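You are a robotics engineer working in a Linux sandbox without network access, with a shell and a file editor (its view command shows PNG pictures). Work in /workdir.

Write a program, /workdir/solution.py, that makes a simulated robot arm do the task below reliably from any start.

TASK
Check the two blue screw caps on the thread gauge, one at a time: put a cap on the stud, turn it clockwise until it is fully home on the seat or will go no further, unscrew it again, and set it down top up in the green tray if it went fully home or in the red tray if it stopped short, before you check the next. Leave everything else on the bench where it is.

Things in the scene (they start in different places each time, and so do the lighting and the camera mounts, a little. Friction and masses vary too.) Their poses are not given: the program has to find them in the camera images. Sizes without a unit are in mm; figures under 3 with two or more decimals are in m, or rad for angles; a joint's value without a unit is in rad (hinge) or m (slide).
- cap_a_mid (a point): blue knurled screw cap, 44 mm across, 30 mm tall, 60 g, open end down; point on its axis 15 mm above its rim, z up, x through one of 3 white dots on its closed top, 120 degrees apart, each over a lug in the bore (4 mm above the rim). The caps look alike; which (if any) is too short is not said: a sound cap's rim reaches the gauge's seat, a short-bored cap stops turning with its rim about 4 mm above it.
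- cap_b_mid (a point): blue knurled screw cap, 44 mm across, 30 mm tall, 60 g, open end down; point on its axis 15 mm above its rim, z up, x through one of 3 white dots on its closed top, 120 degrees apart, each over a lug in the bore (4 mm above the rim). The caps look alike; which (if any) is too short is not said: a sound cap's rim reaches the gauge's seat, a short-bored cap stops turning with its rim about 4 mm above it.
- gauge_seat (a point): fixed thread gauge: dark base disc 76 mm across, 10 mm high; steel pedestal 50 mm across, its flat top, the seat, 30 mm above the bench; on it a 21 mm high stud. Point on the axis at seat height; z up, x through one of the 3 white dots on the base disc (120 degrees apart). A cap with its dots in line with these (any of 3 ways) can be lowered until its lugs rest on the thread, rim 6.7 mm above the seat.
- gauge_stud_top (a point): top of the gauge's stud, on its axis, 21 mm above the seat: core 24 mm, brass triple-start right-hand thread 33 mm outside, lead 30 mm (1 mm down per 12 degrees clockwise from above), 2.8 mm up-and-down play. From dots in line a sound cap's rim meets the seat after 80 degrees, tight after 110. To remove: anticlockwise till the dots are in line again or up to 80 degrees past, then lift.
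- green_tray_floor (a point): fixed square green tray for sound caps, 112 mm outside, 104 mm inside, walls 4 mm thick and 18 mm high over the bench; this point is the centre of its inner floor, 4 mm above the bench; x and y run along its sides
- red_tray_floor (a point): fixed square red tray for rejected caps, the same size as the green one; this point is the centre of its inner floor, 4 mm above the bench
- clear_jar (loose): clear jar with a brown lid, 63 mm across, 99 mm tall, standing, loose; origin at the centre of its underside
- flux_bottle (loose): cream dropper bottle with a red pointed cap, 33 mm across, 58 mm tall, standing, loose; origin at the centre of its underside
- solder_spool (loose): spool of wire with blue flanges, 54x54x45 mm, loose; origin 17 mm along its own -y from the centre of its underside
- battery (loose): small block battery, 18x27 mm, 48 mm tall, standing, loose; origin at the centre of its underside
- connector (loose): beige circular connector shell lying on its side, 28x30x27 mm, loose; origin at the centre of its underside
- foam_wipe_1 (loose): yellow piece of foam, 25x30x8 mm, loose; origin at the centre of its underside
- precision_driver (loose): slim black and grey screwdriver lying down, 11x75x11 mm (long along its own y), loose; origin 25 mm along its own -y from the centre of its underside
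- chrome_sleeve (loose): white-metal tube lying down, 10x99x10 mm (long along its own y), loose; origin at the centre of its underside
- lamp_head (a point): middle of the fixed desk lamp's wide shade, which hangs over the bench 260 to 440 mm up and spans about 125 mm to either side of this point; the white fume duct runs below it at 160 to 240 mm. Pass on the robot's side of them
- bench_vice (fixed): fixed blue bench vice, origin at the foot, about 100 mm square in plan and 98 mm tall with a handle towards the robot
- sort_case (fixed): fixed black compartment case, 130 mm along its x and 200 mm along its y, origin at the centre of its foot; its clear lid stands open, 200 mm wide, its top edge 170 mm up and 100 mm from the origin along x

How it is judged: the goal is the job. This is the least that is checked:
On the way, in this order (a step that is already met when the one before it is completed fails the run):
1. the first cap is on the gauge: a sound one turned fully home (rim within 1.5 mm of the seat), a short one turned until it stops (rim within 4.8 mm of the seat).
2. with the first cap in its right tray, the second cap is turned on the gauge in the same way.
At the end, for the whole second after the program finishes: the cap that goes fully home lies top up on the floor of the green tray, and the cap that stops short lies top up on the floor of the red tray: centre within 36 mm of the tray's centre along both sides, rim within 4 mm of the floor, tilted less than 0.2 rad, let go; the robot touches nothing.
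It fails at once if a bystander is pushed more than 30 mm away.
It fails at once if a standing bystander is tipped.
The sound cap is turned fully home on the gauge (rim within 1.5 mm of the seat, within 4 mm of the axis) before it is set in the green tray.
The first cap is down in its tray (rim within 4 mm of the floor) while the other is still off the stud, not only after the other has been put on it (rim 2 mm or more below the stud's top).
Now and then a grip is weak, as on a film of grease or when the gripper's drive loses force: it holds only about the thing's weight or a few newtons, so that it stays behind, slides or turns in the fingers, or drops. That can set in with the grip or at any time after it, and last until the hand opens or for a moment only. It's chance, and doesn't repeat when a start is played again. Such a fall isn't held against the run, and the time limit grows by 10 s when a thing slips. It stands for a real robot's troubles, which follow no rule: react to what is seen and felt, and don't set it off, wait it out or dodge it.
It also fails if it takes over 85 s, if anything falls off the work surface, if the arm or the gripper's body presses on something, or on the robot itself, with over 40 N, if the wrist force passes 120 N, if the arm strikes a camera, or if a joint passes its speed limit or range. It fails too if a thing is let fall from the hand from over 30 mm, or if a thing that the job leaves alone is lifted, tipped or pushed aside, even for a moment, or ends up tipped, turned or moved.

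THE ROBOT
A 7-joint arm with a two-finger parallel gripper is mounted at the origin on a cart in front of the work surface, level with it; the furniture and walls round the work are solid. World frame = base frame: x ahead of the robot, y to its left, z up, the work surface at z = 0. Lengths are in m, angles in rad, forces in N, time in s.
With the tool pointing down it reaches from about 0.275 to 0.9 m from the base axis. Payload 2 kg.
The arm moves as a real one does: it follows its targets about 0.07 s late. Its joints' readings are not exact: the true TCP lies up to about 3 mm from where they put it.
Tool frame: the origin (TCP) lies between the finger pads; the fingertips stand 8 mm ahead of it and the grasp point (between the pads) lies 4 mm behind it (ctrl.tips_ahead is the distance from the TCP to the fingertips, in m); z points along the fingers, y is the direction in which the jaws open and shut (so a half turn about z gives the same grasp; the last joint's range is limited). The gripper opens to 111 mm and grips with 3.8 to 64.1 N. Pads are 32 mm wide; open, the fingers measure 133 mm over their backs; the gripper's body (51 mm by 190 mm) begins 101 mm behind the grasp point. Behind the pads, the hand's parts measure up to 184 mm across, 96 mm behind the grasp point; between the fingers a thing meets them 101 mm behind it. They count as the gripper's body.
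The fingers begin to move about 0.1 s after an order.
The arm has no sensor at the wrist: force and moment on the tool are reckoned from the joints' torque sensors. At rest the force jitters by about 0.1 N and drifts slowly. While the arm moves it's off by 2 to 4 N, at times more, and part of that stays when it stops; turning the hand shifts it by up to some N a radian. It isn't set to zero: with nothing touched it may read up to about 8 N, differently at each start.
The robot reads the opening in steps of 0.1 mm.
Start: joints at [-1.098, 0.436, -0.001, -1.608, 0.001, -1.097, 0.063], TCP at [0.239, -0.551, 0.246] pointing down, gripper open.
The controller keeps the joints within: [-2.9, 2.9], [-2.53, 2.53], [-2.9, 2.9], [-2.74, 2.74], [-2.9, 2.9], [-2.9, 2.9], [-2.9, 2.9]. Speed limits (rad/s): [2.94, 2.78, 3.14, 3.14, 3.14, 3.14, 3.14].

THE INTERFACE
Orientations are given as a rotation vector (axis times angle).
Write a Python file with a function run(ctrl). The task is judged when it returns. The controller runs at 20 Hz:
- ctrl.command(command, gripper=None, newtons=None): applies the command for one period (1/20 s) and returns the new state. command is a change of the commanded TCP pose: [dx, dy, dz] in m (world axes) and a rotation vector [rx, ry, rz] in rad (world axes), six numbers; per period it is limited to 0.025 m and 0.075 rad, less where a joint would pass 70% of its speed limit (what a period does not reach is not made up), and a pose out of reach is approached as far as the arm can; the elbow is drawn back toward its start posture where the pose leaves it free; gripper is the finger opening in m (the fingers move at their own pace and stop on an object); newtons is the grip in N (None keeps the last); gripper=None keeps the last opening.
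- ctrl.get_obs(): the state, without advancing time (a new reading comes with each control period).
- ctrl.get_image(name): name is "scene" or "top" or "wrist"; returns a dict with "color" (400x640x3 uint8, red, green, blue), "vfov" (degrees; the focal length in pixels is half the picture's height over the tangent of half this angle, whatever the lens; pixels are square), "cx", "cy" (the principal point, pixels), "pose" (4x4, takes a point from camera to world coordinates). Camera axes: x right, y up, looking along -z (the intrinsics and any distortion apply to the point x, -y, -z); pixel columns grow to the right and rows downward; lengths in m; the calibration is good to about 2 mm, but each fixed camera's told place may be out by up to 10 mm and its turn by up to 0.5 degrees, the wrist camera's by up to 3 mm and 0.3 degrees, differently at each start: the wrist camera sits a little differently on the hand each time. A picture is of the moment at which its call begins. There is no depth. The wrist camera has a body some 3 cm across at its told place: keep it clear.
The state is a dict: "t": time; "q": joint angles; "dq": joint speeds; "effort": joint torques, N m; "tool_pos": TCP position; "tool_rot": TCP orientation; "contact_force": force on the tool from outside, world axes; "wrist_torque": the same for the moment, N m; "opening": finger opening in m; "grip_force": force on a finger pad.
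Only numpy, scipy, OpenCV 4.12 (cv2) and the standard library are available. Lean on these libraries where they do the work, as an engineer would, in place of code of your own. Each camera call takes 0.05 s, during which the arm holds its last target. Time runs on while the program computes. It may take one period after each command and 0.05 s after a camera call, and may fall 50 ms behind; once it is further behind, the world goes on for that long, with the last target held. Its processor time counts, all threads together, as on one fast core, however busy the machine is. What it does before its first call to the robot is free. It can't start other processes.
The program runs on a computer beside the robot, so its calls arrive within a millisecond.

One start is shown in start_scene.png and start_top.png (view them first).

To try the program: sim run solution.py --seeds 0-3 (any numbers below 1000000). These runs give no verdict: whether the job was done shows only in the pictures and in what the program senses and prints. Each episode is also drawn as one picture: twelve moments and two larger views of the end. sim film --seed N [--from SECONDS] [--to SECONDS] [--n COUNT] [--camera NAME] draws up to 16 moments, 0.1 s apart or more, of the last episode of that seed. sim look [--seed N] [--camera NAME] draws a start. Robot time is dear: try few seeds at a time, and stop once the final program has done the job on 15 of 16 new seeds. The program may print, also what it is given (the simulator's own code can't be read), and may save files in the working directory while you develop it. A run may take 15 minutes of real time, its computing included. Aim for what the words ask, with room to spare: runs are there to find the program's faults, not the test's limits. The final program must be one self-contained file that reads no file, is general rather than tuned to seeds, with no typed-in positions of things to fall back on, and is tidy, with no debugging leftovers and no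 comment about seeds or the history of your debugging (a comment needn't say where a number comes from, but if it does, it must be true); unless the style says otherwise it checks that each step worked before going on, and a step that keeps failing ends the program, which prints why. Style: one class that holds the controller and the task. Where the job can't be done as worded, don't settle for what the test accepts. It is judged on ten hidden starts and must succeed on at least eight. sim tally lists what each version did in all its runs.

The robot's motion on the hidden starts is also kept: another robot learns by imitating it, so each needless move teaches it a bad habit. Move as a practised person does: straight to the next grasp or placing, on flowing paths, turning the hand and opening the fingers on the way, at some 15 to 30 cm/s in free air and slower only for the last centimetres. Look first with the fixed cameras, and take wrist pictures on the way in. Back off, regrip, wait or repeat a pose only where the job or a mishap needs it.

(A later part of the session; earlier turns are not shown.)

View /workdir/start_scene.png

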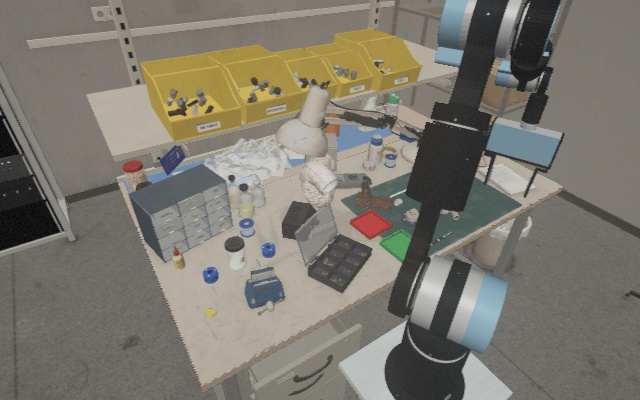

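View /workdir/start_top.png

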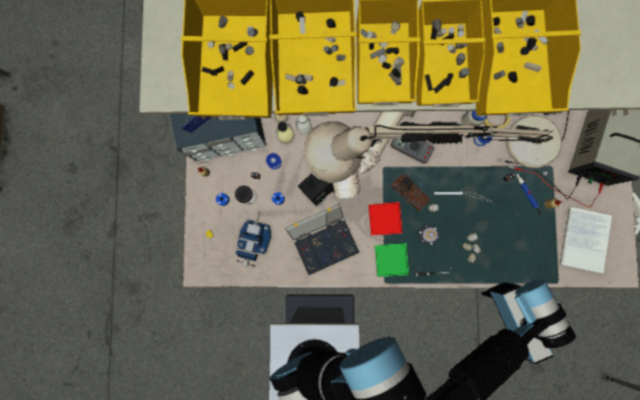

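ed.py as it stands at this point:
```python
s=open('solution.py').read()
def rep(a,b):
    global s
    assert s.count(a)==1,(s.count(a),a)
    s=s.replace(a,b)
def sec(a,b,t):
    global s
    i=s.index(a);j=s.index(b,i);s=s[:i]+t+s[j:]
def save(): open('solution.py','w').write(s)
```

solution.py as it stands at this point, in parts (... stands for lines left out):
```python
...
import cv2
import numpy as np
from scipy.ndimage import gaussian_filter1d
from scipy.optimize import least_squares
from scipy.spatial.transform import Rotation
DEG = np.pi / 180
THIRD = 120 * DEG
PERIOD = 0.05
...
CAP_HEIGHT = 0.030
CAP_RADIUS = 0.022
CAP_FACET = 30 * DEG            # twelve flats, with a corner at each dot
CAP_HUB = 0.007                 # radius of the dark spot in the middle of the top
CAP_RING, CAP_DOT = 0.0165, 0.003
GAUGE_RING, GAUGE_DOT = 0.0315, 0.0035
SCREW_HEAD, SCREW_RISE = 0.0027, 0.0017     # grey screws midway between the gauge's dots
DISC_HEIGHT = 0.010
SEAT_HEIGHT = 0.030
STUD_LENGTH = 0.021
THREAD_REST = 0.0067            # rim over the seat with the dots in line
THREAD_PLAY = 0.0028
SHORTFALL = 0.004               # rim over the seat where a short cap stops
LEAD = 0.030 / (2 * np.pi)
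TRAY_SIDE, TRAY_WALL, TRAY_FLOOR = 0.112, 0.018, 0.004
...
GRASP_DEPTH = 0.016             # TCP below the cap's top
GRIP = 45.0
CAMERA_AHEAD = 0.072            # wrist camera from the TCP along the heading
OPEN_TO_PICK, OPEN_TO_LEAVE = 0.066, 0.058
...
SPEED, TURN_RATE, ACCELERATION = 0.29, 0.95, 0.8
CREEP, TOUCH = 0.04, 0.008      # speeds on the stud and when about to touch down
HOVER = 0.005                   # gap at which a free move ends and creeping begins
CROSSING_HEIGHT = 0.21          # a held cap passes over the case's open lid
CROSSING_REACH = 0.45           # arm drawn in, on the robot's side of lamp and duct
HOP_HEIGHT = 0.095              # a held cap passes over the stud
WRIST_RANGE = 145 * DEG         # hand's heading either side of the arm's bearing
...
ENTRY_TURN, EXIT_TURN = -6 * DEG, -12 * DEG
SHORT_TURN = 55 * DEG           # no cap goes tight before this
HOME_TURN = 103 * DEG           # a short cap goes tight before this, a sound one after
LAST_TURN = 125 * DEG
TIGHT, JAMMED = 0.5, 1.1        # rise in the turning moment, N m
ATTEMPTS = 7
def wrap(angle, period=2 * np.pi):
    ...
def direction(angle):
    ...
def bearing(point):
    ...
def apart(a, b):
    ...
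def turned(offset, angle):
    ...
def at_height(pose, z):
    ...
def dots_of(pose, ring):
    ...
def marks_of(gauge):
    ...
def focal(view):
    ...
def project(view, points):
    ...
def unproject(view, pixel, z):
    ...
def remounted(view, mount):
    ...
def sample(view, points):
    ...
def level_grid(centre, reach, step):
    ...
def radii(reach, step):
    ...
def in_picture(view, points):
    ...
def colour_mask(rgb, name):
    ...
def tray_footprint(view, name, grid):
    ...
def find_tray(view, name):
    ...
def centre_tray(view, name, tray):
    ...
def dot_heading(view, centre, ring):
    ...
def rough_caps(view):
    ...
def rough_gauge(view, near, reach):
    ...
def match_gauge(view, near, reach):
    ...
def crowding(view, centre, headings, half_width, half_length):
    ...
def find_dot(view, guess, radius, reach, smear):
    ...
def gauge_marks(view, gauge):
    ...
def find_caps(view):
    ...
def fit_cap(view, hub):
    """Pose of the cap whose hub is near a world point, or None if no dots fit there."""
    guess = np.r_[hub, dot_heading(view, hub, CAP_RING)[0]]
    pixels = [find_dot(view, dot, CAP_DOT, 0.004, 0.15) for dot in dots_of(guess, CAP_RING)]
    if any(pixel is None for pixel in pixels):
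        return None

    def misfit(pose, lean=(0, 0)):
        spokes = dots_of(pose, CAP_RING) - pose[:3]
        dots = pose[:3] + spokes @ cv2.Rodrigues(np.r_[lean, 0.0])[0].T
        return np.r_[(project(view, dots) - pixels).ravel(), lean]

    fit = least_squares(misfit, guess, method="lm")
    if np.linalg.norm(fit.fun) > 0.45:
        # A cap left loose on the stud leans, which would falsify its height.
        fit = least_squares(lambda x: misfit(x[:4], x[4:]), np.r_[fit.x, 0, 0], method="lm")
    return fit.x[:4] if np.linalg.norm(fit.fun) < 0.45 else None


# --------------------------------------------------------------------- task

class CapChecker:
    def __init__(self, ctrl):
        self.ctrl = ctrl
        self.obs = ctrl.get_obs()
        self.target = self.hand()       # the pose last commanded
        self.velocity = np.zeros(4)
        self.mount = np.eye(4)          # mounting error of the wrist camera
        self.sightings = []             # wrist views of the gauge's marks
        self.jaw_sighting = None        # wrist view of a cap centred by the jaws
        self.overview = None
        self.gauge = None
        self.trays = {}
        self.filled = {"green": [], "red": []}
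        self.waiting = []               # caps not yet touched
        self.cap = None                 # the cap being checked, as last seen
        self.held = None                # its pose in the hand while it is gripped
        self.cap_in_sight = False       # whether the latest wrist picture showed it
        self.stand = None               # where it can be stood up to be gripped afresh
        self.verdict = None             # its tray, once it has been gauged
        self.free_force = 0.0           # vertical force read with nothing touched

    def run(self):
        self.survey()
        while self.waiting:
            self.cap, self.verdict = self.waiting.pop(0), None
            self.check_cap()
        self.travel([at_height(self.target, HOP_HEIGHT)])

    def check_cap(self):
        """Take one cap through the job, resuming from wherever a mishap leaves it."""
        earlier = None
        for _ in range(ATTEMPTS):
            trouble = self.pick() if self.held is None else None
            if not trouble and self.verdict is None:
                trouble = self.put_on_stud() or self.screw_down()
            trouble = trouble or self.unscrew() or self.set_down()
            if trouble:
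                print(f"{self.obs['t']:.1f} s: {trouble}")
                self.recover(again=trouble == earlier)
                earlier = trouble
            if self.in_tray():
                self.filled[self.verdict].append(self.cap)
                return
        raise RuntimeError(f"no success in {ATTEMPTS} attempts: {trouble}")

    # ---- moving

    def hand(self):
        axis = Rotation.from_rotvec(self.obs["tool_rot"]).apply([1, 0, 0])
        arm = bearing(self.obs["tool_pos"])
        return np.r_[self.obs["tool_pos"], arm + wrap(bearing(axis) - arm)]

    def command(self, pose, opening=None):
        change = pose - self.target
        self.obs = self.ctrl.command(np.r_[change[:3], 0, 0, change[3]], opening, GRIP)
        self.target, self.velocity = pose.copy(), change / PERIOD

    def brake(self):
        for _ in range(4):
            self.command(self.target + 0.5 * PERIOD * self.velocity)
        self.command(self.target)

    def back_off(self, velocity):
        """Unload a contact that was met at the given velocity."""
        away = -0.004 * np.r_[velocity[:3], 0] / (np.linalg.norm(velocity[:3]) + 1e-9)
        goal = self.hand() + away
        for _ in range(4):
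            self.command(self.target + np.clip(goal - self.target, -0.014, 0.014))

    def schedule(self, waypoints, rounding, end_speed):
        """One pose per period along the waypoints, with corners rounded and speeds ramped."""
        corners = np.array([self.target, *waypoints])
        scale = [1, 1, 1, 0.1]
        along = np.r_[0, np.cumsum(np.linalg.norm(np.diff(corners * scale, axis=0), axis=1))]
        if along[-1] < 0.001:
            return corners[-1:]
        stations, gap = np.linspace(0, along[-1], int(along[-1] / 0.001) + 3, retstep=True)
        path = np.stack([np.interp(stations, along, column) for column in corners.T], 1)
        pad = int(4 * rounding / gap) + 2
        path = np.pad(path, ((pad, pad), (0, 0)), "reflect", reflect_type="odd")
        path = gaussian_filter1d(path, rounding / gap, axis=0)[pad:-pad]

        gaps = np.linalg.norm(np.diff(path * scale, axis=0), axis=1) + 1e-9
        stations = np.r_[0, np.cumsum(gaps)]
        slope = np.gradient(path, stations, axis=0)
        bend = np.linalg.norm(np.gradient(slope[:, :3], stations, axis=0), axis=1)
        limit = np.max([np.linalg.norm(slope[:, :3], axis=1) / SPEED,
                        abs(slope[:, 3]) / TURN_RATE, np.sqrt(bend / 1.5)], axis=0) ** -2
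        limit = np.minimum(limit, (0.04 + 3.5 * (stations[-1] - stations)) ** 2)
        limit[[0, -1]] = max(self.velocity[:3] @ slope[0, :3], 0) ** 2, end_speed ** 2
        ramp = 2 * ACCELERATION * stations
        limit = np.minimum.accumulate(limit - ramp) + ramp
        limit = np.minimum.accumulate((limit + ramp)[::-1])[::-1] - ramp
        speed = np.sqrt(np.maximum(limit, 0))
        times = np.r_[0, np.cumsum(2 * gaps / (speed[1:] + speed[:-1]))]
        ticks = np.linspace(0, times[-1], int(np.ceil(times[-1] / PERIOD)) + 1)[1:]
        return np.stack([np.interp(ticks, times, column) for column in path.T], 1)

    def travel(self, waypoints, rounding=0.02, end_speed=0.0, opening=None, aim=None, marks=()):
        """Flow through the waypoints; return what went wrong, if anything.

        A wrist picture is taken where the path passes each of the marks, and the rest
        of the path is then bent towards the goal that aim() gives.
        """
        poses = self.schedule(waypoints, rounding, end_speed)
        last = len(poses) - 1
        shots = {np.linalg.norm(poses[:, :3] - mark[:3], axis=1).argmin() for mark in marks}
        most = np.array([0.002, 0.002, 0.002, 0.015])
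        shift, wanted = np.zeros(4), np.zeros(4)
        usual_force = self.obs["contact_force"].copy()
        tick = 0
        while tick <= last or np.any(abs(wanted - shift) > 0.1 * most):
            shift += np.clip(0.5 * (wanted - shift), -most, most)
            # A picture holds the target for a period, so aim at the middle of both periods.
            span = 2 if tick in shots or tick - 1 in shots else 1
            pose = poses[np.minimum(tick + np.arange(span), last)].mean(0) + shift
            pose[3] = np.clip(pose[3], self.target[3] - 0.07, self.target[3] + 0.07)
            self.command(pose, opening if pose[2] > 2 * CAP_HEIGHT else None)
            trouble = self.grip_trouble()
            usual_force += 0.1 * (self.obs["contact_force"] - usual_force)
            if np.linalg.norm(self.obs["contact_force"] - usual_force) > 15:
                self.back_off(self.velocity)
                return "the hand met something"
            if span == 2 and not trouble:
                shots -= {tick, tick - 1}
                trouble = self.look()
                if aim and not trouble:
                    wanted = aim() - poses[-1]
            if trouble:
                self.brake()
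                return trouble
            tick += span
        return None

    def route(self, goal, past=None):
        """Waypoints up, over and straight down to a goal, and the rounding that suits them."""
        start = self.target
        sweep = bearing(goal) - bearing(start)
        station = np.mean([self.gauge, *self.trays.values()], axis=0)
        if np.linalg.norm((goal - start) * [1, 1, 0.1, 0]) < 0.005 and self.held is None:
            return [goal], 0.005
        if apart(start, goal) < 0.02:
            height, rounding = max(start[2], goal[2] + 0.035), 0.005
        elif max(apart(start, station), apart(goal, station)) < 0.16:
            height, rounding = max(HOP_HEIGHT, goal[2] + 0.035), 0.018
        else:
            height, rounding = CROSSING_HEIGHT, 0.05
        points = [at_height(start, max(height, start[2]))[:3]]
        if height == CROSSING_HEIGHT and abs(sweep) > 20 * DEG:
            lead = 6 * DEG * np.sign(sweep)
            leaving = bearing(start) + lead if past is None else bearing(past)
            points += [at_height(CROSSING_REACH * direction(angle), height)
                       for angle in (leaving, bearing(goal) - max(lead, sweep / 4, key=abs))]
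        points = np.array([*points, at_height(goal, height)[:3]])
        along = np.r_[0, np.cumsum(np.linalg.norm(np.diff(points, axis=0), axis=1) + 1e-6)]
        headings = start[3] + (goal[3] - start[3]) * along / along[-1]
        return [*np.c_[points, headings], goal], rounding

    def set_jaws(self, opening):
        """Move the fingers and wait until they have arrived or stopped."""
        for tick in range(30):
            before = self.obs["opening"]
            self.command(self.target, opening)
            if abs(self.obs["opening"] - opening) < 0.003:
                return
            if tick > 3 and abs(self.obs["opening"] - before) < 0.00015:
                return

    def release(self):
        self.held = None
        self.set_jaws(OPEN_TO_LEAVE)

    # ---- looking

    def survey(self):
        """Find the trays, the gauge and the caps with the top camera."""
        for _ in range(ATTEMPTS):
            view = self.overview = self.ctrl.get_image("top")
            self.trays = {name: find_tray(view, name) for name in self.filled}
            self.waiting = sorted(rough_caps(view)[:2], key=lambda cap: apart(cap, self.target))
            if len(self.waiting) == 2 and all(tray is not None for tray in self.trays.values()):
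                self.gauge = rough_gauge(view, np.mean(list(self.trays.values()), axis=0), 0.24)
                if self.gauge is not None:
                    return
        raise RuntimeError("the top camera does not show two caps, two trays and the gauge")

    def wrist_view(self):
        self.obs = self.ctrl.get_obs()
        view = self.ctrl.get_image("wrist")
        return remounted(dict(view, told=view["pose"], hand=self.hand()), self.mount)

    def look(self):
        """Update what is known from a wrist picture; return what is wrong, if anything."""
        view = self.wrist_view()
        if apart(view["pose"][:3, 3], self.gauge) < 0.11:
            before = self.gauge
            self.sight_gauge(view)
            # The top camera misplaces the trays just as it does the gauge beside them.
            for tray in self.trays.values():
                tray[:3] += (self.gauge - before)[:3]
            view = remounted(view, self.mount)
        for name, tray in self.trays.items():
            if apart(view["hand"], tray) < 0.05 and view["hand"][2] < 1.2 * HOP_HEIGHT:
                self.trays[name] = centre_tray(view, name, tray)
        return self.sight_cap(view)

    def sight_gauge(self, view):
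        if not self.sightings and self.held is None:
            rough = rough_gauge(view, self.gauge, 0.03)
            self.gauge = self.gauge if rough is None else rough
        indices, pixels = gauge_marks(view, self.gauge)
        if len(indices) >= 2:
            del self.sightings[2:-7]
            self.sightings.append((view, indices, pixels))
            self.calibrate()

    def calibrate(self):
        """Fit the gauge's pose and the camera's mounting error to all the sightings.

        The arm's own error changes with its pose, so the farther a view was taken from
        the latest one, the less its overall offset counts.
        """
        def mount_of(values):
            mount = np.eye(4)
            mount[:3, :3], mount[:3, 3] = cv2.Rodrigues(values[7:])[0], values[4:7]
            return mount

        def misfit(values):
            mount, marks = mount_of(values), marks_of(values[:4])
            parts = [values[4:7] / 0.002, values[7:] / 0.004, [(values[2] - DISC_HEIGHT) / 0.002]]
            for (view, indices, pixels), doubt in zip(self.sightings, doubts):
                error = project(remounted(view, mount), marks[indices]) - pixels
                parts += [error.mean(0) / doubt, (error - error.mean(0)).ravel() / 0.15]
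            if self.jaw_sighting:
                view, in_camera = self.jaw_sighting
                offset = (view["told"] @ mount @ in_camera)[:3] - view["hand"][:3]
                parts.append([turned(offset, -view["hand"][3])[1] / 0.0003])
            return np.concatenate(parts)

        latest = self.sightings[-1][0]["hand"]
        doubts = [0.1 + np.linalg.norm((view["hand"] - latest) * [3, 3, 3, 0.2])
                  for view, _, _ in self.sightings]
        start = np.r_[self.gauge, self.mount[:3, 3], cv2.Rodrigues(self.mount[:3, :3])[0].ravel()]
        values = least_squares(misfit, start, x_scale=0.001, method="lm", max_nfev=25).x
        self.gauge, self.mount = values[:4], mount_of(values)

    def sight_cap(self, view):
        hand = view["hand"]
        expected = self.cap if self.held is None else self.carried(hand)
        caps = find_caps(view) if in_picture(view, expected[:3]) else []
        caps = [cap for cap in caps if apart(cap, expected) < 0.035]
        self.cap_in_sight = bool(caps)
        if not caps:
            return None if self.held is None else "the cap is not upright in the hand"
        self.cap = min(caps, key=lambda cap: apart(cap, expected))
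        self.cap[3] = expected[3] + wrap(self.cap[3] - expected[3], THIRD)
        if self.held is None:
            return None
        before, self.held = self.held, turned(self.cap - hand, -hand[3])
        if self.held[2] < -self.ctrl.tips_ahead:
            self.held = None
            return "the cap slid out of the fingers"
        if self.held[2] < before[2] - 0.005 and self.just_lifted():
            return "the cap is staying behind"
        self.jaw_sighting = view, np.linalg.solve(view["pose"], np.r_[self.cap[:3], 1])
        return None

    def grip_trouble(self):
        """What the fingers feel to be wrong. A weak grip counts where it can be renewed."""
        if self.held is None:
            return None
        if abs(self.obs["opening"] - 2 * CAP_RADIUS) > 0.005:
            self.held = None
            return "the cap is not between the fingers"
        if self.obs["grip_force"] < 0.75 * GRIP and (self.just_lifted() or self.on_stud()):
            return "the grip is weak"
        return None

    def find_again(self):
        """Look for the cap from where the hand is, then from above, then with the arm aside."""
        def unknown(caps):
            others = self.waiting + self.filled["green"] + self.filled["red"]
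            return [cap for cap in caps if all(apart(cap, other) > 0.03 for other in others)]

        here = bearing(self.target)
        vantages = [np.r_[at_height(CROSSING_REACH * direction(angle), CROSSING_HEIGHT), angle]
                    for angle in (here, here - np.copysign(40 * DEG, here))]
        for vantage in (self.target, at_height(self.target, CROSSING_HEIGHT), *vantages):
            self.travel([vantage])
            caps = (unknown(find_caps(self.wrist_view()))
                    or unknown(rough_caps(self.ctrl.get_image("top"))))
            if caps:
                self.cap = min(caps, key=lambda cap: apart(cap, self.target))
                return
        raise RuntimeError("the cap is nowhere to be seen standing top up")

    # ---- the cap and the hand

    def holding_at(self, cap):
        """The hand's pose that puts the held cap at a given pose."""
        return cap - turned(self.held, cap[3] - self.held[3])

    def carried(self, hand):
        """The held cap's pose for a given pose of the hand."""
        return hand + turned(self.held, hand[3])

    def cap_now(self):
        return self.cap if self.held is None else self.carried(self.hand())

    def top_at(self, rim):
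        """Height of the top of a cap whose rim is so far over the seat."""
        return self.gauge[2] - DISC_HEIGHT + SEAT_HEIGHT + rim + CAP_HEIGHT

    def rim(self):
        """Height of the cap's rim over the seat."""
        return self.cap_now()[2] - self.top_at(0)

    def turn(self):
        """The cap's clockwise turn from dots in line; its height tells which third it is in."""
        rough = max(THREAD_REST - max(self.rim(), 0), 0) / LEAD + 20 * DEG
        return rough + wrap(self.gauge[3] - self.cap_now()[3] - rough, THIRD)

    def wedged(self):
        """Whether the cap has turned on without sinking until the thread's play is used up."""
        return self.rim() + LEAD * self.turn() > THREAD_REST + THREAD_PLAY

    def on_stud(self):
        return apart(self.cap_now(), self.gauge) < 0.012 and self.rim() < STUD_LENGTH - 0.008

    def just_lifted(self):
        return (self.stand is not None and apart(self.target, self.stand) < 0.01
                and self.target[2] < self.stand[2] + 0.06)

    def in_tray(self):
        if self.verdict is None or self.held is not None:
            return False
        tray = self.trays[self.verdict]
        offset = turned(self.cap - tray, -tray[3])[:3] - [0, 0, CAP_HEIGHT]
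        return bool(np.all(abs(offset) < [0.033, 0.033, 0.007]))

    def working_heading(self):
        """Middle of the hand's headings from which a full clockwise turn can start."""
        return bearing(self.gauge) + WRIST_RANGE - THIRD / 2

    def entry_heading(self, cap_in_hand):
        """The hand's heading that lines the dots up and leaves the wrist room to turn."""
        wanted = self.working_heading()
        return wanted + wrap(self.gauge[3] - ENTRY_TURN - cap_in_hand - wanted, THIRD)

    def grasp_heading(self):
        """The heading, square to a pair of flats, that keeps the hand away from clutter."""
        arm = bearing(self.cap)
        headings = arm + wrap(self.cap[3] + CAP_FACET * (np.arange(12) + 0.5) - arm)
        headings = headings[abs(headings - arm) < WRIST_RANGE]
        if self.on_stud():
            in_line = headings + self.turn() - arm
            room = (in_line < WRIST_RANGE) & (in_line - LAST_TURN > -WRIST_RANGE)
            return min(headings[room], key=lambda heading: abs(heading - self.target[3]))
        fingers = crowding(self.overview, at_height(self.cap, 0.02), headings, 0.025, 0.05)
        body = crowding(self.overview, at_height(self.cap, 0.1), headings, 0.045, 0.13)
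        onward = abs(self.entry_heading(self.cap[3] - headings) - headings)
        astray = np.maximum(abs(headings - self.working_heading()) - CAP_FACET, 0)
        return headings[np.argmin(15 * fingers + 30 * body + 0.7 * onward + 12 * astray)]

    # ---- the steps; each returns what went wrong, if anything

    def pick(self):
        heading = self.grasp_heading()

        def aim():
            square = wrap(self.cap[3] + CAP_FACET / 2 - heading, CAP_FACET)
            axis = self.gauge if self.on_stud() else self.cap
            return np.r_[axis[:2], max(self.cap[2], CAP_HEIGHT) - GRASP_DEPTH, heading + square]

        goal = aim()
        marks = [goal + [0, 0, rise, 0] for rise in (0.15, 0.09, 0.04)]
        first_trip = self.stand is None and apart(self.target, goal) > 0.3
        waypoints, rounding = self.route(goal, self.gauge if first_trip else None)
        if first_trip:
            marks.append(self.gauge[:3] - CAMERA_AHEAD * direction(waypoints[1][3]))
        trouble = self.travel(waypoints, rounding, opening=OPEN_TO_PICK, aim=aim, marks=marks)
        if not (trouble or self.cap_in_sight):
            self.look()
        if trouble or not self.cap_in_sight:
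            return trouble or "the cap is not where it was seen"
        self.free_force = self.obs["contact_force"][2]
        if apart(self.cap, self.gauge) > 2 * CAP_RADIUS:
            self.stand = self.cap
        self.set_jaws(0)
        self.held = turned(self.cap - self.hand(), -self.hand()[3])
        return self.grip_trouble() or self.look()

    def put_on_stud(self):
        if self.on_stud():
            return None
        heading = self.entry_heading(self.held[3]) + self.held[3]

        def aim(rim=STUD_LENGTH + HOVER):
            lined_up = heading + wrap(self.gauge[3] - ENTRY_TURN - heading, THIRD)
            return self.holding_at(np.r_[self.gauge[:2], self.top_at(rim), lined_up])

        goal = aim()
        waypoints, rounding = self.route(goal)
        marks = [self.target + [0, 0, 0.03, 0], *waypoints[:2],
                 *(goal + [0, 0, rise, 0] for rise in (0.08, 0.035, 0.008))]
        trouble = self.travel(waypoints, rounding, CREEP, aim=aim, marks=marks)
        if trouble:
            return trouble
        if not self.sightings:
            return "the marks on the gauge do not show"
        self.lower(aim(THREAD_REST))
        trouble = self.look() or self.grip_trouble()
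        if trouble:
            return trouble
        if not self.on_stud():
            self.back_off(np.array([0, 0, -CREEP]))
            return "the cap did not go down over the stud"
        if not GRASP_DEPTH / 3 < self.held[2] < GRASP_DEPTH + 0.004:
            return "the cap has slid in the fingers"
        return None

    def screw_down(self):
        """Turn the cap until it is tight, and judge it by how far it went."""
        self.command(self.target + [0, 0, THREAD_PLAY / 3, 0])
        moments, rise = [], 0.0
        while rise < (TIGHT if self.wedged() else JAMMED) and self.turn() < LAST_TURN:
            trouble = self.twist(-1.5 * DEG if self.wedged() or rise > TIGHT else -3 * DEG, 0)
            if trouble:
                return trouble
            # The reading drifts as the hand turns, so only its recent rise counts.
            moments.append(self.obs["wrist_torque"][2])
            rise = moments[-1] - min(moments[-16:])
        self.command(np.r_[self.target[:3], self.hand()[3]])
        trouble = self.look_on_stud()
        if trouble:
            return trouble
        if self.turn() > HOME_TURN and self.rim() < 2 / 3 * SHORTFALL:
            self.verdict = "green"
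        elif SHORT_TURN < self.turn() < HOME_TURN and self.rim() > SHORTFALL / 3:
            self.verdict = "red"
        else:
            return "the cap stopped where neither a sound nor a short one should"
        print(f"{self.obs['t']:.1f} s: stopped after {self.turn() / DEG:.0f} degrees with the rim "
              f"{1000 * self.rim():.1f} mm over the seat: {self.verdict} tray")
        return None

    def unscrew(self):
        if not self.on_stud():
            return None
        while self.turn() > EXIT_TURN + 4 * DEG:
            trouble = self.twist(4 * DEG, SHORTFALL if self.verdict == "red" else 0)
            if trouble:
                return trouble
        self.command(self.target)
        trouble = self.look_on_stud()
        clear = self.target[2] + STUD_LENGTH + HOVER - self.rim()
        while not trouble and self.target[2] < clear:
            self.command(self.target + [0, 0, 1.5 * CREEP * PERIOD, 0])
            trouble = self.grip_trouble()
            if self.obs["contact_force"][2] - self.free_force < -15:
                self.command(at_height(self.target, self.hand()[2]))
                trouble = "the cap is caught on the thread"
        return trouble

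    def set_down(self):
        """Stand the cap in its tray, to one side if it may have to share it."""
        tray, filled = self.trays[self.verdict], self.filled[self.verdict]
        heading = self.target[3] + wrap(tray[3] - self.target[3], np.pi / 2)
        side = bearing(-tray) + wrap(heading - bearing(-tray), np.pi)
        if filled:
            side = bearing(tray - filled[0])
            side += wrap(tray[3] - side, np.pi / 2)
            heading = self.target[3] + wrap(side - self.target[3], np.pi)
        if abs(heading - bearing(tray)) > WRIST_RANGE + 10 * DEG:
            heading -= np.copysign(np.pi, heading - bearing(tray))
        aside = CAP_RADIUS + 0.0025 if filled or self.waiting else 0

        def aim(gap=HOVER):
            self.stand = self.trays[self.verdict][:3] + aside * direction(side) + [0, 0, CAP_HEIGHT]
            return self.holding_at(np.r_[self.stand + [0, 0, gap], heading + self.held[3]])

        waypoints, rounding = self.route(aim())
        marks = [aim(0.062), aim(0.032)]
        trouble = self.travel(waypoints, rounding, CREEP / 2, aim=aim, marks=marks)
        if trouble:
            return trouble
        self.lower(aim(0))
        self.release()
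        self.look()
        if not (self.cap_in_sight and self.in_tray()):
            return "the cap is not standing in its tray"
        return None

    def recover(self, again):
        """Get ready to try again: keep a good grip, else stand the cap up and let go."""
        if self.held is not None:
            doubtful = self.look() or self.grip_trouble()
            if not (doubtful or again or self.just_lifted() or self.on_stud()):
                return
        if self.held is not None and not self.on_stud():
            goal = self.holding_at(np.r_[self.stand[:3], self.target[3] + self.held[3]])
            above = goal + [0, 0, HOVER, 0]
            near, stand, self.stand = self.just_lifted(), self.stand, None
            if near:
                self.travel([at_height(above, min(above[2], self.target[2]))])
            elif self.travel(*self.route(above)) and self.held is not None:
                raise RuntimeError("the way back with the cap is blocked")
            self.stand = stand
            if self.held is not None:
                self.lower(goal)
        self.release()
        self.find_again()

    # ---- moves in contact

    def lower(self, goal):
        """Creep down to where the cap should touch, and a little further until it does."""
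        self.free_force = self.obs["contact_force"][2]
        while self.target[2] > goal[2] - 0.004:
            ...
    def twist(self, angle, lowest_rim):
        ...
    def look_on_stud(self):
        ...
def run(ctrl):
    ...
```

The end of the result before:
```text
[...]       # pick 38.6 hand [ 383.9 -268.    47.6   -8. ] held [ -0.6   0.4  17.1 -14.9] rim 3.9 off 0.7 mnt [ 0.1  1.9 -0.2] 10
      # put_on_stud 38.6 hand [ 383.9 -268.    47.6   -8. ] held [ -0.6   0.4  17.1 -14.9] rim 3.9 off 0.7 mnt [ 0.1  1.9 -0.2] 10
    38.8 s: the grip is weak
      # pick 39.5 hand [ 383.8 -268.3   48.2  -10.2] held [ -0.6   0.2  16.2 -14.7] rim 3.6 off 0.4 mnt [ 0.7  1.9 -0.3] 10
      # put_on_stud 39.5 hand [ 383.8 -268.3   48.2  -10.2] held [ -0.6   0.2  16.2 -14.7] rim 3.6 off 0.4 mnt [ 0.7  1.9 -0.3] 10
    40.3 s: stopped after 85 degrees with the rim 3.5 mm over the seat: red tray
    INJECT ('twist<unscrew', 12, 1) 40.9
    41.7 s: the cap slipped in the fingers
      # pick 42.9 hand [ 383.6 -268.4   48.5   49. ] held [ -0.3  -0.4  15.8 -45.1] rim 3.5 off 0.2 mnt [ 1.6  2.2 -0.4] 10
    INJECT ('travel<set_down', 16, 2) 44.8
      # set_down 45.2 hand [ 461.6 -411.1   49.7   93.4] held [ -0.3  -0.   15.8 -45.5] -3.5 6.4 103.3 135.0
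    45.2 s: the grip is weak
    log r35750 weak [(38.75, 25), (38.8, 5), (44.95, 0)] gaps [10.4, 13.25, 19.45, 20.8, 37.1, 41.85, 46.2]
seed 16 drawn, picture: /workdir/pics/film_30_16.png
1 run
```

```bash
cd /workdir; python3 - <<'E'
from ed import *
rep('np.linalg.norm(fit.fun) > 0.45','np.linalg.norm(fit.fun) > 0.27')
rep('[aim(0.062), aim(0.032)]','[self.target, aim(0.062), aim(0.032)]')
rep('before[2] - 0.005 and self.just_lifted()','before[2] - 0.005 and (self.just_lifted() or self.on_stud())')
import ed
ed.s=ed.s.replace('just_lifted','near_stand')
rep('''    def near_stand(self):
''','''    def near_stand(self):
        """Whether the hand is just above the place where the cap can be stood up."""
''')
sec('        if self.held is not None and not self.on_stud():\n            goal','    # ---- moves in','''        if self.held is not None and not self.on_stud():
            self.stand_cap()
        self.release()
        self.find_again()

    def stand_cap(self):
        """Bring a badly held cap down on its stand."""
        goal = self.holding_at(np.r_[self.stand[:3], self.target[3] + self.held[3]])
        above = goal + [0, 0, HOVER, 0]
        near = self.near_stand()
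        self.stand = None               # so that the bad grip does not interrupt this move
        if near:
            self.travel([at_height(above, min(above[2], self.target[2]))])
        elif self.travel(*self.route(above)) and self.held is not None:
            raise RuntimeError("the way back with the cap is blocked")
        if self.held is not None:
            self.lower(goal)

''')
rep('first_trip = self.stand is None and apart(self.target, goal) > 0.3','first_trip = not self.sightings and apart(self.target, goal) > 0.3')
rep('''        if apart(self.cap, self.gauge) > 2 * CAP_RADIUS:
            self.stand = self.cap
''','''        if self.stand is None or apart(self.cap, self.gauge) > 2 * CAP_RADIUS:
            self.stand = self.cap[:3]
''')
rep('np.r_[self.stand[:3], self','np.r_[self.stand, self')
save()
E
sed -n '1,60p;335,2000p' solution.py; awk 'length>100' solution.py; python3 -m pyflakes solution.py
```

```text
"""Check two screw caps on a thread gauge and sort them into the green or red tray.

A pose is (x, y, z, heading). The hand always points down and its heading is that
of its x axis. The pose of a cap or of the gauge is that of its three white dots.
"""
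import cv2
import numpy as np
from scipy.ndimage import gaussian_filter1d
from scipy.optimize import least_squares
from scipy.spatial.transform import Rotation

DEG = np.pi / 180
THIRD = 120 * DEG
PERIOD = 0.05

# The things, in m and rad.
CAP_HEIGHT = 0.030
CAP_RADIUS = 0.022
CAP_FACET = 30 * DEG            # twelve flats, with a corner at each dot
CAP_HUB = 0.007                 # radius of the dark spot in the middle of the top
CAP_RING, CAP_DOT = 0.0165, 0.003
GAUGE_RING, GAUGE_DOT = 0.0315, 0.0035
SCREW_HEAD, SCREW_RISE = 0.0027, 0.0017     # grey screws midway between the gauge's dots
DISC_HEIGHT = 0.010
SEAT_HEIGHT = 0.030
STUD_LENGTH = 0.021
THREAD_REST = 0.0067            # rim over the seat with the dots in line
THREAD_PLAY = 0.0028
SHORTFALL = 0.004               # rim over the seat where a short cap stops
LEAD = 0.030 / (2 * np.pi)
TRAY_SIDE, TRAY_WALL, TRAY_FLOOR = 0.112, 0.018, 0.004

# The grasp.
GRASP_DEPTH = 0.016             # TCP below the cap's top
GRIP = 45.0
CAMERA_AHEAD = 0.072            # wrist camera from the TCP along the heading
OPEN_TO_PICK, OPEN_TO_LEAVE = 0.066, 0.058

# The moves.
SPEED, TURN_RATE, ACCELERATION = 0.29, 0.95, 0.8
CREEP, TOUCH = 0.04, 0.008      # speeds on the stud and when about to touch down
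HOVER = 0.005                   # gap at which a free move ends and creeping begins
CROSSING_HEIGHT = 0.21          # a held cap passes over the case's open lid
CROSSING_REACH = 0.45           # arm drawn in, on the robot's side of lamp and duct
HOP_HEIGHT = 0.095              # a held cap passes over the stud
WRIST_RANGE = 145 * DEG         # hand's heading either side of the arm's bearing

# The cap's clockwise turn on the stud, from dots in line.
ENTRY_TURN, EXIT_TURN = -6 * DEG, -12 * DEG
SHORT_TURN = 55 * DEG           # no cap goes tight before this
HOME_TURN = 103 * DEG           # a short cap goes tight before this, a sound one after
LAST_TURN = 125 * DEG
TIGHT, JAMMED = 0.5, 1.1        # rise in the turning moment, N m

ATTEMPTS = 7


# ---------------------------------------------------------------- geometry

def wrap(angle, period=2 * np.pi):
        ground = unproject(view, pixel, 0)
        edge = view["color"][outline[:, 0, 1], outline[:, 0, 0], 2].mean()
        if sample(view, ground[None, None])[0, 0, 2] > 0.85 * edge:
            continue
        eye = view["pose"][:3, 3]
        unit = project(view, ground + CAP_HUB * np.eye(3)[:2]) - pixel
        scale = np.sqrt(4 * abs(np.linalg.det(unit)) / max(np.prod(axes), 1))
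        for stretch in (1.0, 1.12, 0.9):
            cap = fit_cap(view, eye + stretch * scale * (ground - eye))
            if cap is not None:
                caps.append(cap)
                break
    return caps


def fit_cap(view, hub):
    """Pose of the cap whose hub is near a world point, or None if no dots fit there."""
    guess = np.r_[hub, dot_heading(view, hub, CAP_RING)[0]]
    pixels = [find_dot(view, dot, CAP_DOT, 0.004, 0.15) for dot in dots_of(guess, CAP_RING)]
    if any(pixel is None for pixel in pixels):
        return None

    def misfit(pose, lean=(0, 0)):
        spokes = dots_of(pose, CAP_RING) - pose[:3]
        dots = pose[:3] + spokes @ cv2.Rodrigues(np.r_[lean, 0.0])[0].T
        return np.r_[(project(view, dots) - pixels).ravel(), lean]

    fit = least_squares(misfit, guess, method="lm")
    if np.linalg.norm(fit.fun) > 0.27:
        # A cap left loose on the stud leans, which would falsify its height.
        fit = least_squares(lambda x: misfit(x[:4], x[4:]), np.r_[fit.x, 0, 0], method="lm")
    return fit.x[:4] if np.linalg.norm(fit.fun) < 0.45 else None


# --------------------------------------------------------------------- task

class CapChecker:
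    def __init__(self, ctrl):
        self.ctrl = ctrl
        self.obs = ctrl.get_obs()
        self.target = self.hand()       # the pose last commanded
        self.velocity = np.zeros(4)
        self.mount = np.eye(4)          # mounting error of the wrist camera
        self.sightings = []             # wrist views of the gauge's marks
        self.jaw_sighting = None        # wrist view of a cap centred by the jaws
        self.overview = None
        self.gauge = None
        self.trays = {}
        self.filled = {"green": [], "red": []}
        self.waiting = []               # caps not yet touched
        self.cap = None                 # the cap being checked, as last seen
        self.held = None                # its pose in the hand while it is gripped
        self.cap_in_sight = False       # whether the latest wrist picture showed it
        self.stand = None               # where it can be stood up to be gripped afresh
        self.verdict = None             # its tray, once it has been gauged
        self.free_force = 0.0           # vertical force read with nothing touched

    def run(self):
        self.survey()
        while self.waiting:
            self.cap, self.verdict = self.waiting.pop(0), None
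            self.check_cap()
        self.travel([at_height(self.target, HOP_HEIGHT)])

    def check_cap(self):
        """Take one cap through the job, resuming from wherever a mishap leaves it."""
        earlier = None
        for _ in range(ATTEMPTS):
            trouble = self.pick() if self.held is None else None
            if not trouble and self.verdict is None:
                trouble = self.put_on_stud() or self.screw_down()
            trouble = trouble or self.unscrew() or self.set_down()
            if trouble:
                print(f"{self.obs['t']:.1f} s: {trouble}")
                self.recover(again=trouble == earlier)
                earlier = trouble
            if self.in_tray():
                self.filled[self.verdict].append(self.cap)
                return
        raise RuntimeError(f"no success in {ATTEMPTS} attempts: {trouble}")

    # ---- moving

    def hand(self):
        axis = Rotation.from_rotvec(self.obs["tool_rot"]).apply([1, 0, 0])
        arm = bearing(self.obs["tool_pos"])
        return np.r_[self.obs["tool_pos"], arm + wrap(bearing(axis) - arm)]

    def command(self, pose, opening=None):
        change = pose - self.target
        self.obs = self.ctrl.command(np.r_[change[:3], 0, 0, change[3]], opening, GRIP)
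        self.target, self.velocity = pose.copy(), change / PERIOD

    def brake(self):
        for _ in range(4):
            self.command(self.target + 0.5 * PERIOD * self.velocity)
        self.command(self.target)

    def back_off(self, velocity):
        """Unload a contact that was met at the given velocity."""
        away = -0.004 * np.r_[velocity[:3], 0] / (np.linalg.norm(velocity[:3]) + 1e-9)
        goal = self.hand() + away
        for _ in range(4):
            self.command(self.target + np.clip(goal - self.target, -0.014, 0.014))

    def schedule(self, waypoints, rounding, end_speed):
        """One pose per period along the waypoints, with corners rounded and speeds ramped."""
        corners = np.array([self.target, *waypoints])
        scale = [1, 1, 1, 0.1]
        along = np.r_[0, np.cumsum(np.linalg.norm(np.diff(corners * scale, axis=0), axis=1))]
        if along[-1] < 0.001:
            return corners[-1:]
        stations, gap = np.linspace(0, along[-1], int(along[-1] / 0.001) + 3, retstep=True)
        path = np.stack([np.interp(stations, along, column) for column in corners.T], 1)
        pad = int(4 * rounding / gap) + 2
        path = np.pad(path, ((pad, pad), (0, 0)), "reflect", reflect_type="odd")
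        path = gaussian_filter1d(path, rounding / gap, axis=0)[pad:-pad]

        gaps = np.linalg.norm(np.diff(path * scale, axis=0), axis=1) + 1e-9
        stations = np.r_[0, np.cumsum(gaps)]
        slope = np.gradient(path, stations, axis=0)
        bend = np.linalg.norm(np.gradient(slope[:, :3], stations, axis=0), axis=1)
        limit = np.max([np.linalg.norm(slope[:, :3], axis=1) / SPEED,
                        abs(slope[:, 3]) / TURN_RATE, np.sqrt(bend / 1.5)], axis=0) ** -2
        limit = np.minimum(limit, (0.04 + 3.5 * (stations[-1] - stations)) ** 2)
        limit[[0, -1]] = max(self.velocity[:3] @ slope[0, :3], 0) ** 2, end_speed ** 2
        ramp = 2 * ACCELERATION * stations
        limit = np.minimum.accumulate(limit - ramp) + ramp
        limit = np.minimum.accumulate((limit + ramp)[::-1])[::-1] - ramp
        speed = np.sqrt(np.maximum(limit, 0))
        times = np.r_[0, np.cumsum(2 * gaps / (speed[1:] + speed[:-1]))]
        ticks = np.linspace(0, times[-1], int(np.ceil(times[-1] / PERIOD)) + 1)[1:]
        return np.stack([np.interp(ticks, times, column) for column in path.T], 1)

    def travel(self, waypoints, rounding=0.02, end_speed=0.0, opening=None, aim=None, marks=()):
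        """Flow through the waypoints; return what went wrong, if anything.

        A wrist picture is taken where the path passes each of the marks, and the rest
        of the path is then bent towards the goal that aim() gives.
        """
        poses = self.schedule(waypoints, rounding, end_speed)
        last = len(poses) - 1
        shots = {np.linalg.norm(poses[:, :3] - mark[:3], axis=1).argmin() for mark in marks}
        most = np.array([0.002, 0.002, 0.002, 0.015])
        shift, wanted = np.zeros(4), np.zeros(4)
        usual_force = self.obs["contact_force"].copy()
        tick = 0
        while tick <= last or np.any(abs(wanted - shift) > 0.1 * most):
            shift += np.clip(0.5 * (wanted - shift), -most, most)
            # A picture holds the target for a period, so aim at the middle of both periods.
            span = 2 if tick in shots or tick - 1 in shots else 1
            pose = poses[np.minimum(tick + np.arange(span), last)].mean(0) + shift
            pose[3] = np.clip(pose[3], self.target[3] - 0.07, self.target[3] + 0.07)
            self.command(pose, opening if pose[2] > 2 * CAP_HEIGHT else None)
            trouble = self.grip_trouble()
            usual_force += 0.1 * (self.obs["contact_force"] - usual_force)
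            if np.linalg.norm(self.obs["contact_force"] - usual_force) > 15:
                self.back_off(self.velocity)
                return "the hand met something"
            if span == 2 and not trouble:
                shots -= {tick, tick - 1}
                trouble = self.look()
                if aim and not trouble:
                    wanted = aim() - poses[-1]
            if trouble:
                self.brake()
                return trouble
            tick += span
        return None

    def route(self, goal, past=None):
        """Waypoints up, over and straight down to a goal, and the rounding that suits them."""
        start = self.target
        sweep = bearing(goal) - bearing(start)
        station = np.mean([self.gauge, *self.trays.values()], axis=0)
        if np.linalg.norm((goal - start) * [1, 1, 0.1, 0]) < 0.005 and self.held is None:
            return [goal], 0.005
        if apart(start, goal) < 0.02:
            height, rounding = max(start[2], goal[2] + 0.035), 0.005
        elif max(apart(start, station), apart(goal, station)) < 0.16:
            height, rounding = max(HOP_HEIGHT, goal[2] + 0.035), 0.018
        else:
            height, rounding = CROSSING_HEIGHT, 0.05
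        points = [at_height(start, max(height, start[2]))[:3]]
        if height == CROSSING_HEIGHT and abs(sweep) > 20 * DEG:
            lead = 6 * DEG * np.sign(sweep)
            leaving = bearing(start) + lead if past is None else bearing(past)
            points += [at_height(CROSSING_REACH * direction(angle), height)
                       for angle in (leaving, bearing(goal) - max(lead, sweep / 4, key=abs))]
        points = np.array([*points, at_height(goal, height)[:3]])
        along = np.r_[0, np.cumsum(np.linalg.norm(np.diff(points, axis=0), axis=1) + 1e-6)]
        headings = start[3] + (goal[3] - start[3]) * along / along[-1]
        return [*np.c_[points, headings], goal], rounding

    def set_jaws(self, opening):
        """Move the fingers and wait until they have arrived or stopped."""
        for tick in range(30):
            before = self.obs["opening"]
            self.command(self.target, opening)
            if abs(self.obs["opening"] - opening) < 0.003:
                return
            if tick > 3 and abs(self.obs["opening"] - before) < 0.00015:
                return

    def release(self):
        self.held = None
        self.set_jaws(OPEN_TO_LEAVE)

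    # ---- looking

    def survey(self):
        """Find the trays, the gauge and the caps with the top camera."""
        for _ in range(ATTEMPTS):
            view = self.overview = self.ctrl.get_image("top")
            self.trays = {name: find_tray(view, name) for name in self.filled}
            self.waiting = sorted(rough_caps(view)[:2], key=lambda cap: apart(cap, self.target))
            if len(self.waiting) == 2 and all(tray is not None for tray in self.trays.values()):
                self.gauge = rough_gauge(view, np.mean(list(self.trays.values()), axis=0), 0.24)
                if self.gauge is not None:
                    return
        raise RuntimeError("the top camera does not show two caps, two trays and the gauge")

    def wrist_view(self):
        self.obs = self.ctrl.get_obs()
        view = self.ctrl.get_image("wrist")
        return remounted(dict(view, told=view["pose"], hand=self.hand()), self.mount)

    def look(self):
        """Update what is known from a wrist picture; return what is wrong, if anything."""
        view = self.wrist_view()
        if apart(view["pose"][:3, 3], self.gauge) < 0.11:
            before = self.gauge
            self.sight_gauge(view)
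            # The top camera misplaces the trays just as it does the gauge beside them.
            for tray in self.trays.values():
                tray[:3] += (self.gauge - before)[:3]
            view = remounted(view, self.mount)
        for name, tray in self.trays.items():
            if apart(view["hand"], tray) < 0.05 and view["hand"][2] < 1.2 * HOP_HEIGHT:
                self.trays[name] = centre_tray(view, name, tray)
        return self.sight_cap(view)

    def sight_gauge(self, view):
        if not self.sightings and self.held is None:
            rough = rough_gauge(view, self.gauge, 0.03)
            self.gauge = self.gauge if rough is None else rough
        indices, pixels = gauge_marks(view, self.gauge)
        if len(indices) >= 2:
            del self.sightings[2:-7]
            self.sightings.append((view, indices, pixels))
            self.calibrate()

    def calibrate(self):
        """Fit the gauge's pose and the camera's mounting error to all the sightings.

        The arm's own error changes with its pose, so the farther a view was taken from
        the latest one, the less its overall offset counts.
< truncated lines 318-339 >
...[:3, :3])[0].ravel()]
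        values = least_squares(misfit, start, x_scale=0.001, method="lm", max_nfev=25).x
        self.gauge, self.mount = values[:4], mount_of(values)

    def sight_cap(self, view):
        hand = view["hand"]
        expected = self.cap if self.held is None else self.carried(hand)
        caps = find_caps(view) if in_picture(view, expected[:3]) else []
        caps = [cap for cap in caps if apart(cap, expected) < 0.035]
        self.cap_in_sight = bool(caps)
        if not caps:
            return None if self.held is None else "the cap is not upright in the hand"
        self.cap = min(caps, key=lambda cap: apart(cap, expected))
        self.cap[3] = expected[3] + wrap(self.cap[3] - expected[3], THIRD)
        if self.held is None:
            return None
        before, self.held = self.held, turned(self.cap - hand, -hand[3])
        if self.held[2] < -self.ctrl.tips_ahead:
            self.held = None
            return "the cap slid out of the fingers"
        if self.held[2] < before[2] - 0.005 and (self.near_stand() or self.on_stud()):
            return "the cap is staying behind"
        self.jaw_sighting = view, np.linalg.solve(view["pose"], np.r_[self.cap[:3], 1])
        return None

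    def grip_trouble(self):
        """What the fingers feel to be wrong. A weak grip counts where it can be renewed."""
        if self.held is None:
            return None
        if abs(self.obs["opening"] - 2 * CAP_RADIUS) > 0.005:
            self.held = None
            return "the cap is not between the fingers"
        if self.obs["grip_force"] < 0.75 * GRIP and (self.near_stand() or self.on_stud()):
            return "the grip is weak"
        return None

    def find_again(self):
        """Look for the cap from where the hand is, then from above, then with the arm aside."""
        def unknown(caps):
            others = self.waiting + self.filled["green"] + self.filled["red"]
            return [cap for cap in caps if all(apart(cap, other) > 0.03 for other in others)]

        here = bearing(self.target)
        vantages = [np.r_[at_height(CROSSING_REACH * direction(angle), CROSSING_HEIGHT), angle]
                    for angle in (here, here - np.copysign(40 * DEG, here))]
        for vantage in (self.target, at_height(self.target, CROSSING_HEIGHT), *vantages):
            self.travel([vantage])
            caps = (unknown(find_caps(self.wrist_view()))
                    or unknown(rough_caps(self.ctrl.get_image("top"))))
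            if caps:
                self.cap = min(caps, key=lambda cap: apart(cap, self.target))
                return
        raise RuntimeError("the cap is nowhere to be seen standing top up")

    # ---- the cap and the hand

    def holding_at(self, cap):
        """The hand's pose that puts the held cap at a given pose."""
        return cap - turned(self.held, cap[3] - self.held[3])

    def carried(self, hand):
        """The held cap's pose for a given pose of the hand."""
        return hand + turned(self.held, hand[3])

    def cap_now(self):
        return self.cap if self.held is None else self.carried(self.hand())

    def top_at(self, rim):
        """Height of the top of a cap whose rim is so far over the seat."""
        return self.gauge[2] - DISC_HEIGHT + SEAT_HEIGHT + rim + CAP_HEIGHT

    def rim(self):
        """Height of the cap's rim over the seat."""
        return self.cap_now()[2] - self.top_at(0)

    def turn(self):
        """The cap's clockwise turn from dots in line; its height tells which third it is in."""
        rough = max(THREAD_REST - max(self.rim(), 0), 0) / LEAD + 20 * DEG
        return rough + wrap(self.gauge[3] - self.cap_now()[3] - rough, THIRD)

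    def wedged(self):
        """Whether the cap has turned on without sinking until the thread's play is used up."""
        return self.rim() + LEAD * self.turn() > THREAD_REST + THREAD_PLAY

    def on_stud(self):
        return apart(self.cap_now(), self.gauge) < 0.012 and self.rim() < STUD_LENGTH - 0.008

    def near_stand(self):
        """Whether the hand is just above the place where the cap can be stood up."""
        return (self.stand is not None and apart(self.target, self.stand) < 0.01
                and self.target[2] < self.stand[2] + 0.06)

    def in_tray(self):
        if self.verdict is None or self.held is not None:
            return False
        tray = self.trays[self.verdict]
        offset = turned(self.cap - tray, -tray[3])[:3] - [0, 0, CAP_HEIGHT]
        return bool(np.all(abs(offset) < [0.033, 0.033, 0.007]))

    def working_heading(self):
        """Middle of the hand's headings from which a full clockwise turn can start."""
        return bearing(self.gauge) + WRIST_RANGE - THIRD / 2

    def entry_heading(self, cap_in_hand):
        """The hand's heading that lines the dots up and leaves the wrist room to turn."""
        wanted = self.working_heading()
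        return wanted + wrap(self.gauge[3] - ENTRY_TURN - cap_in_hand - wanted, THIRD)

    def grasp_heading(self):
        """The heading, square to a pair of flats, that keeps the hand away from clutter."""
        arm = bearing(self.cap)
        headings = arm + wrap(self.cap[3] + CAP_FACET * (np.arange(12) + 0.5) - arm)
        headings = headings[abs(headings - arm) < WRIST_RANGE]
        if self.on_stud():
            in_line = headings + self.turn() - arm
            room = (in_line < WRIST_RANGE) & (in_line - LAST_TURN > -WRIST_RANGE)
            return min(headings[room], key=lambda heading: abs(heading - self.target[3]))
        fingers = crowding(self.overview, at_height(self.cap, 0.02), headings, 0.025, 0.05)
        body = crowding(self.overview, at_height(self.cap, 0.1), headings, 0.045, 0.13)
        onward = abs(self.entry_heading(self.cap[3] - headings) - headings)
        astray = np.maximum(abs(headings - self.working_heading()) - CAP_FACET, 0)
        return headings[np.argmin(15 * fingers + 30 * body + 0.7 * onward + 12 * astray)]

    # ---- the steps; each returns what went wrong, if anything

    def pick(self):
        heading = self.grasp_heading()

        def aim():
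            square = wrap(self.cap[3] + CAP_FACET / 2 - heading, CAP_FACET)
            axis = self.gauge if self.on_stud() else self.cap
            return np.r_[axis[:2], max(self.cap[2], CAP_HEIGHT) - GRASP_DEPTH, heading + square]

        goal = aim()
        marks = [goal + [0, 0, rise, 0] for rise in (0.15, 0.09, 0.04)]
        first_trip = not self.sightings and apart(self.target, goal) > 0.3
        waypoints, rounding = self.route(goal, self.gauge if first_trip else None)
        if first_trip:
            marks.append(self.gauge[:3] - CAMERA_AHEAD * direction(waypoints[1][3]))
        trouble = self.travel(waypoints, rounding, opening=OPEN_TO_PICK, aim=aim, marks=marks)
        if not (trouble or self.cap_in_sight):
            self.look()
        if trouble or not self.cap_in_sight:
            return trouble or "the cap is not where it was seen"
        self.free_force = self.obs["contact_force"][2]
        if self.stand is None or apart(self.cap, self.gauge) > 2 * CAP_RADIUS:
            self.stand = self.cap[:3]
        self.set_jaws(0)
        self.held = turned(self.cap - self.hand(), -self.hand()[3])
        return self.grip_trouble() or self.look()

    def put_on_stud(self):
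        if self.on_stud():
            return None
        heading = self.entry_heading(self.held[3]) + self.held[3]

        def aim(rim=STUD_LENGTH + HOVER):
            lined_up = heading + wrap(self.gauge[3] - ENTRY_TURN - heading, THIRD)
            return self.holding_at(np.r_[self.gauge[:2], self.top_at(rim), lined_up])

        goal = aim()
        waypoints, rounding = self.route(goal)
        marks = [self.target + [0, 0, 0.03, 0], *waypoints[:2],
                 *(goal + [0, 0, rise, 0] for rise in (0.08, 0.035, 0.008))]
        trouble = self.travel(waypoints, rounding, CREEP, aim=aim, marks=marks)
        if trouble:
            return trouble
        if not self.sightings:
            return "the marks on the gauge do not show"
        self.lower(aim(THREAD_REST))
        trouble = self.look() or self.grip_trouble()
        if trouble:
            return trouble
        if not self.on_stud():
            self.back_off(np.array([0, 0, -CREEP]))
            return "the cap did not go down over the stud"
        if not GRASP_DEPTH / 3 < self.held[2] < GRASP_DEPTH + 0.004:
            return "the cap has slid in the fingers"
        return None

    def screw_down(self):
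        """Turn the cap until it is tight, and judge it by how far it went."""
        self.command(self.target + [0, 0, THREAD_PLAY / 3, 0])
        moments, rise = [], 0.0
        while rise < (TIGHT if self.wedged() else JAMMED) and self.turn() < LAST_TURN:
            trouble = self.twist(-1.5 * DEG if self.wedged() or rise > TIGHT else -3 * DEG, 0)
            if trouble:
                return trouble
            # The reading drifts as the hand turns, so only its recent rise counts.
            moments.append(self.obs["wrist_torque"][2])
            rise = moments[-1] - min(moments[-16:])
        self.command(np.r_[self.target[:3], self.hand()[3]])
        trouble = self.look_on_stud()
        if trouble:
            return trouble
        if self.turn() > HOME_TURN and self.rim() < 2 / 3 * SHORTFALL:
            self.verdict = "green"
        elif SHORT_TURN < self.turn() < HOME_TURN and self.rim() > SHORTFALL / 3:
            self.verdict = "red"
        else:
            return "the cap stopped where neither a sound nor a short one should"
        print(f"{self.obs['t']:.1f} s: stopped after {self.turn() / DEG:.0f} degrees with the rim "
              f"{1000 * self.rim():.1f} mm over the seat: {self.verdict} tray")
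        return None

    def unscrew(self):
        if not self.on_stud():
            return None
        while self.turn() > EXIT_TURN + 4 * DEG:
            trouble = self.twist(4 * DEG, SHORTFALL if self.verdict == "red" else 0)
            if trouble:
                return trouble
        self.command(self.target)
        trouble = self.look_on_stud()
        clear = self.target[2] + STUD_LENGTH + HOVER - self.rim()
        while not trouble and self.target[2] < clear:
            self.command(self.target + [0, 0, 1.5 * CREEP * PERIOD, 0])
            trouble = self.grip_trouble()
            if self.obs["contact_force"][2] - self.free_force < -15:
                self.command(at_height(self.target, self.hand()[2]))
                trouble = "the cap is caught on the thread"
        return trouble

    def set_down(self):
        """Stand the cap in its tray, to one side if it may have to share it."""
        tray, filled = self.trays[self.verdict], self.filled[self.verdict]
        heading = self.target[3] + wrap(tray[3] - self.target[3], np.pi / 2)
        side = bearing(-tray) + wrap(heading - bearing(-tray), np.pi)
        if filled:
            side = bearing(tray - filled[0])
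            side += wrap(tray[3] - side, np.pi / 2)
            heading = self.target[3] + wrap(side - self.target[3], np.pi)
        if abs(heading - bearing(tray)) > WRIST_RANGE + 10 * DEG:
            heading -= np.copysign(np.pi, heading - bearing(tray))
        aside = CAP_RADIUS + 0.0025 if filled or self.waiting else 0

        def aim(gap=HOVER):
            self.stand = self.trays[self.verdict][:3] + aside * direction(side) + [0, 0, CAP_HEIGHT]
            return self.holding_at(np.r_[self.stand + [0, 0, gap], heading + self.held[3]])

        waypoints, rounding = self.route(aim())
        marks = [self.target, aim(0.062), aim(0.032)]
        trouble = self.travel(waypoints, rounding, CREEP / 2, aim=aim, marks=marks)
        if trouble:
            return trouble
        self.lower(aim(0))
        self.release()
        self.look()
        if not (self.cap_in_sight and self.in_tray()):
            return "the cap is not standing in its tray"
        return None

    def recover(self, again):
        """Get ready to try again: keep a good grip, else stand the cap up and let go."""
        if self.held is not None:
            doubtful = self.look() or self.grip_trouble()
            if not (doubtful or again or self.near_stand() or self.on_stud()):
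                return
        if self.held is not None and not self.on_stud():
            self.stand_cap()
        self.release()
        self.find_again()

    def stand_cap(self):
        """Bring a badly held cap down on its stand."""
        goal = self.holding_at(np.r_[self.stand, self.target[3] + self.held[3]])
        above = goal + [0, 0, HOVER, 0]
        near = self.near_stand()
        self.stand = None               # so that the bad grip does not interrupt this move
        if near:
            self.travel([at_height(above, min(above[2], self.target[2]))])
        elif self.travel(*self.route(above)) and self.held is not None:
            raise RuntimeError("the way back with the cap is blocked")
        if self.held is not None:
            self.lower(goal)

    # ---- moves in contact

    def lower(self, goal):
        """Creep down to where the cap should touch, and a little further until it does."""
        self.free_force = self.obs["contact_force"][2]
        while self.target[2] > goal[2] - 0.004:
            steer = np.clip(0.3 * (goal - self.hand())[:2], -0.0002, 0.0002)
            speed = np.clip(4 * (self.target[2] - goal[2]), TOUCH, CREEP)
            self.command(self.target + np.r_[steer, -speed * PERIOD, 0])
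            if self.obs["contact_force"][2] - self.free_force > 4.5:
                self.command(at_height(self.target, self.hand()[2]))
                return

    def twist(self, angle, lowest_rim):
        """One period's turn about the stud, following the thread and yielding in height."""
        force = self.obs["contact_force"][2] - self.free_force
        give = np.clip(0.00002 * (force - np.clip(force, -4, 4)), -0.0005, 0.0005)
        on_thread = THREAD_REST + THREAD_PLAY / 2 - LEAD * self.turn() > lowest_rim
        feed = LEAD * angle if on_thread and give * angle >= 0 else 0
        cap = self.carried(self.target)
        centring = np.clip(0.2 * (self.gauge - cap)[:2], -0.0002, 0.0002)
        self.command(self.holding_at(cap + np.r_[centring, feed + give, angle]))
        trouble = self.grip_trouble()
        if not trouble and abs(self.cap_now()[3] - self.cap[3]) > 48 * DEG:
            trouble = self.look_on_stud()
        return trouble

    def look_on_stud(self):
        """Look, and check that the cap has gone along with the hand."""
        before = self.held
        trouble = self.look()
        if not trouble and np.any(abs(self.held - before)[2:] > [0.0025, 8 * DEG]):
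            trouble = "the cap slipped in the fingers"
        return trouble


def run(ctrl):
    cv2.setNumThreads(1)
    try:
        CapChecker(ctrl).run()
    except (RuntimeError, ctrl.MotionError) as error:
        print(f"Stopped: {error}")
```

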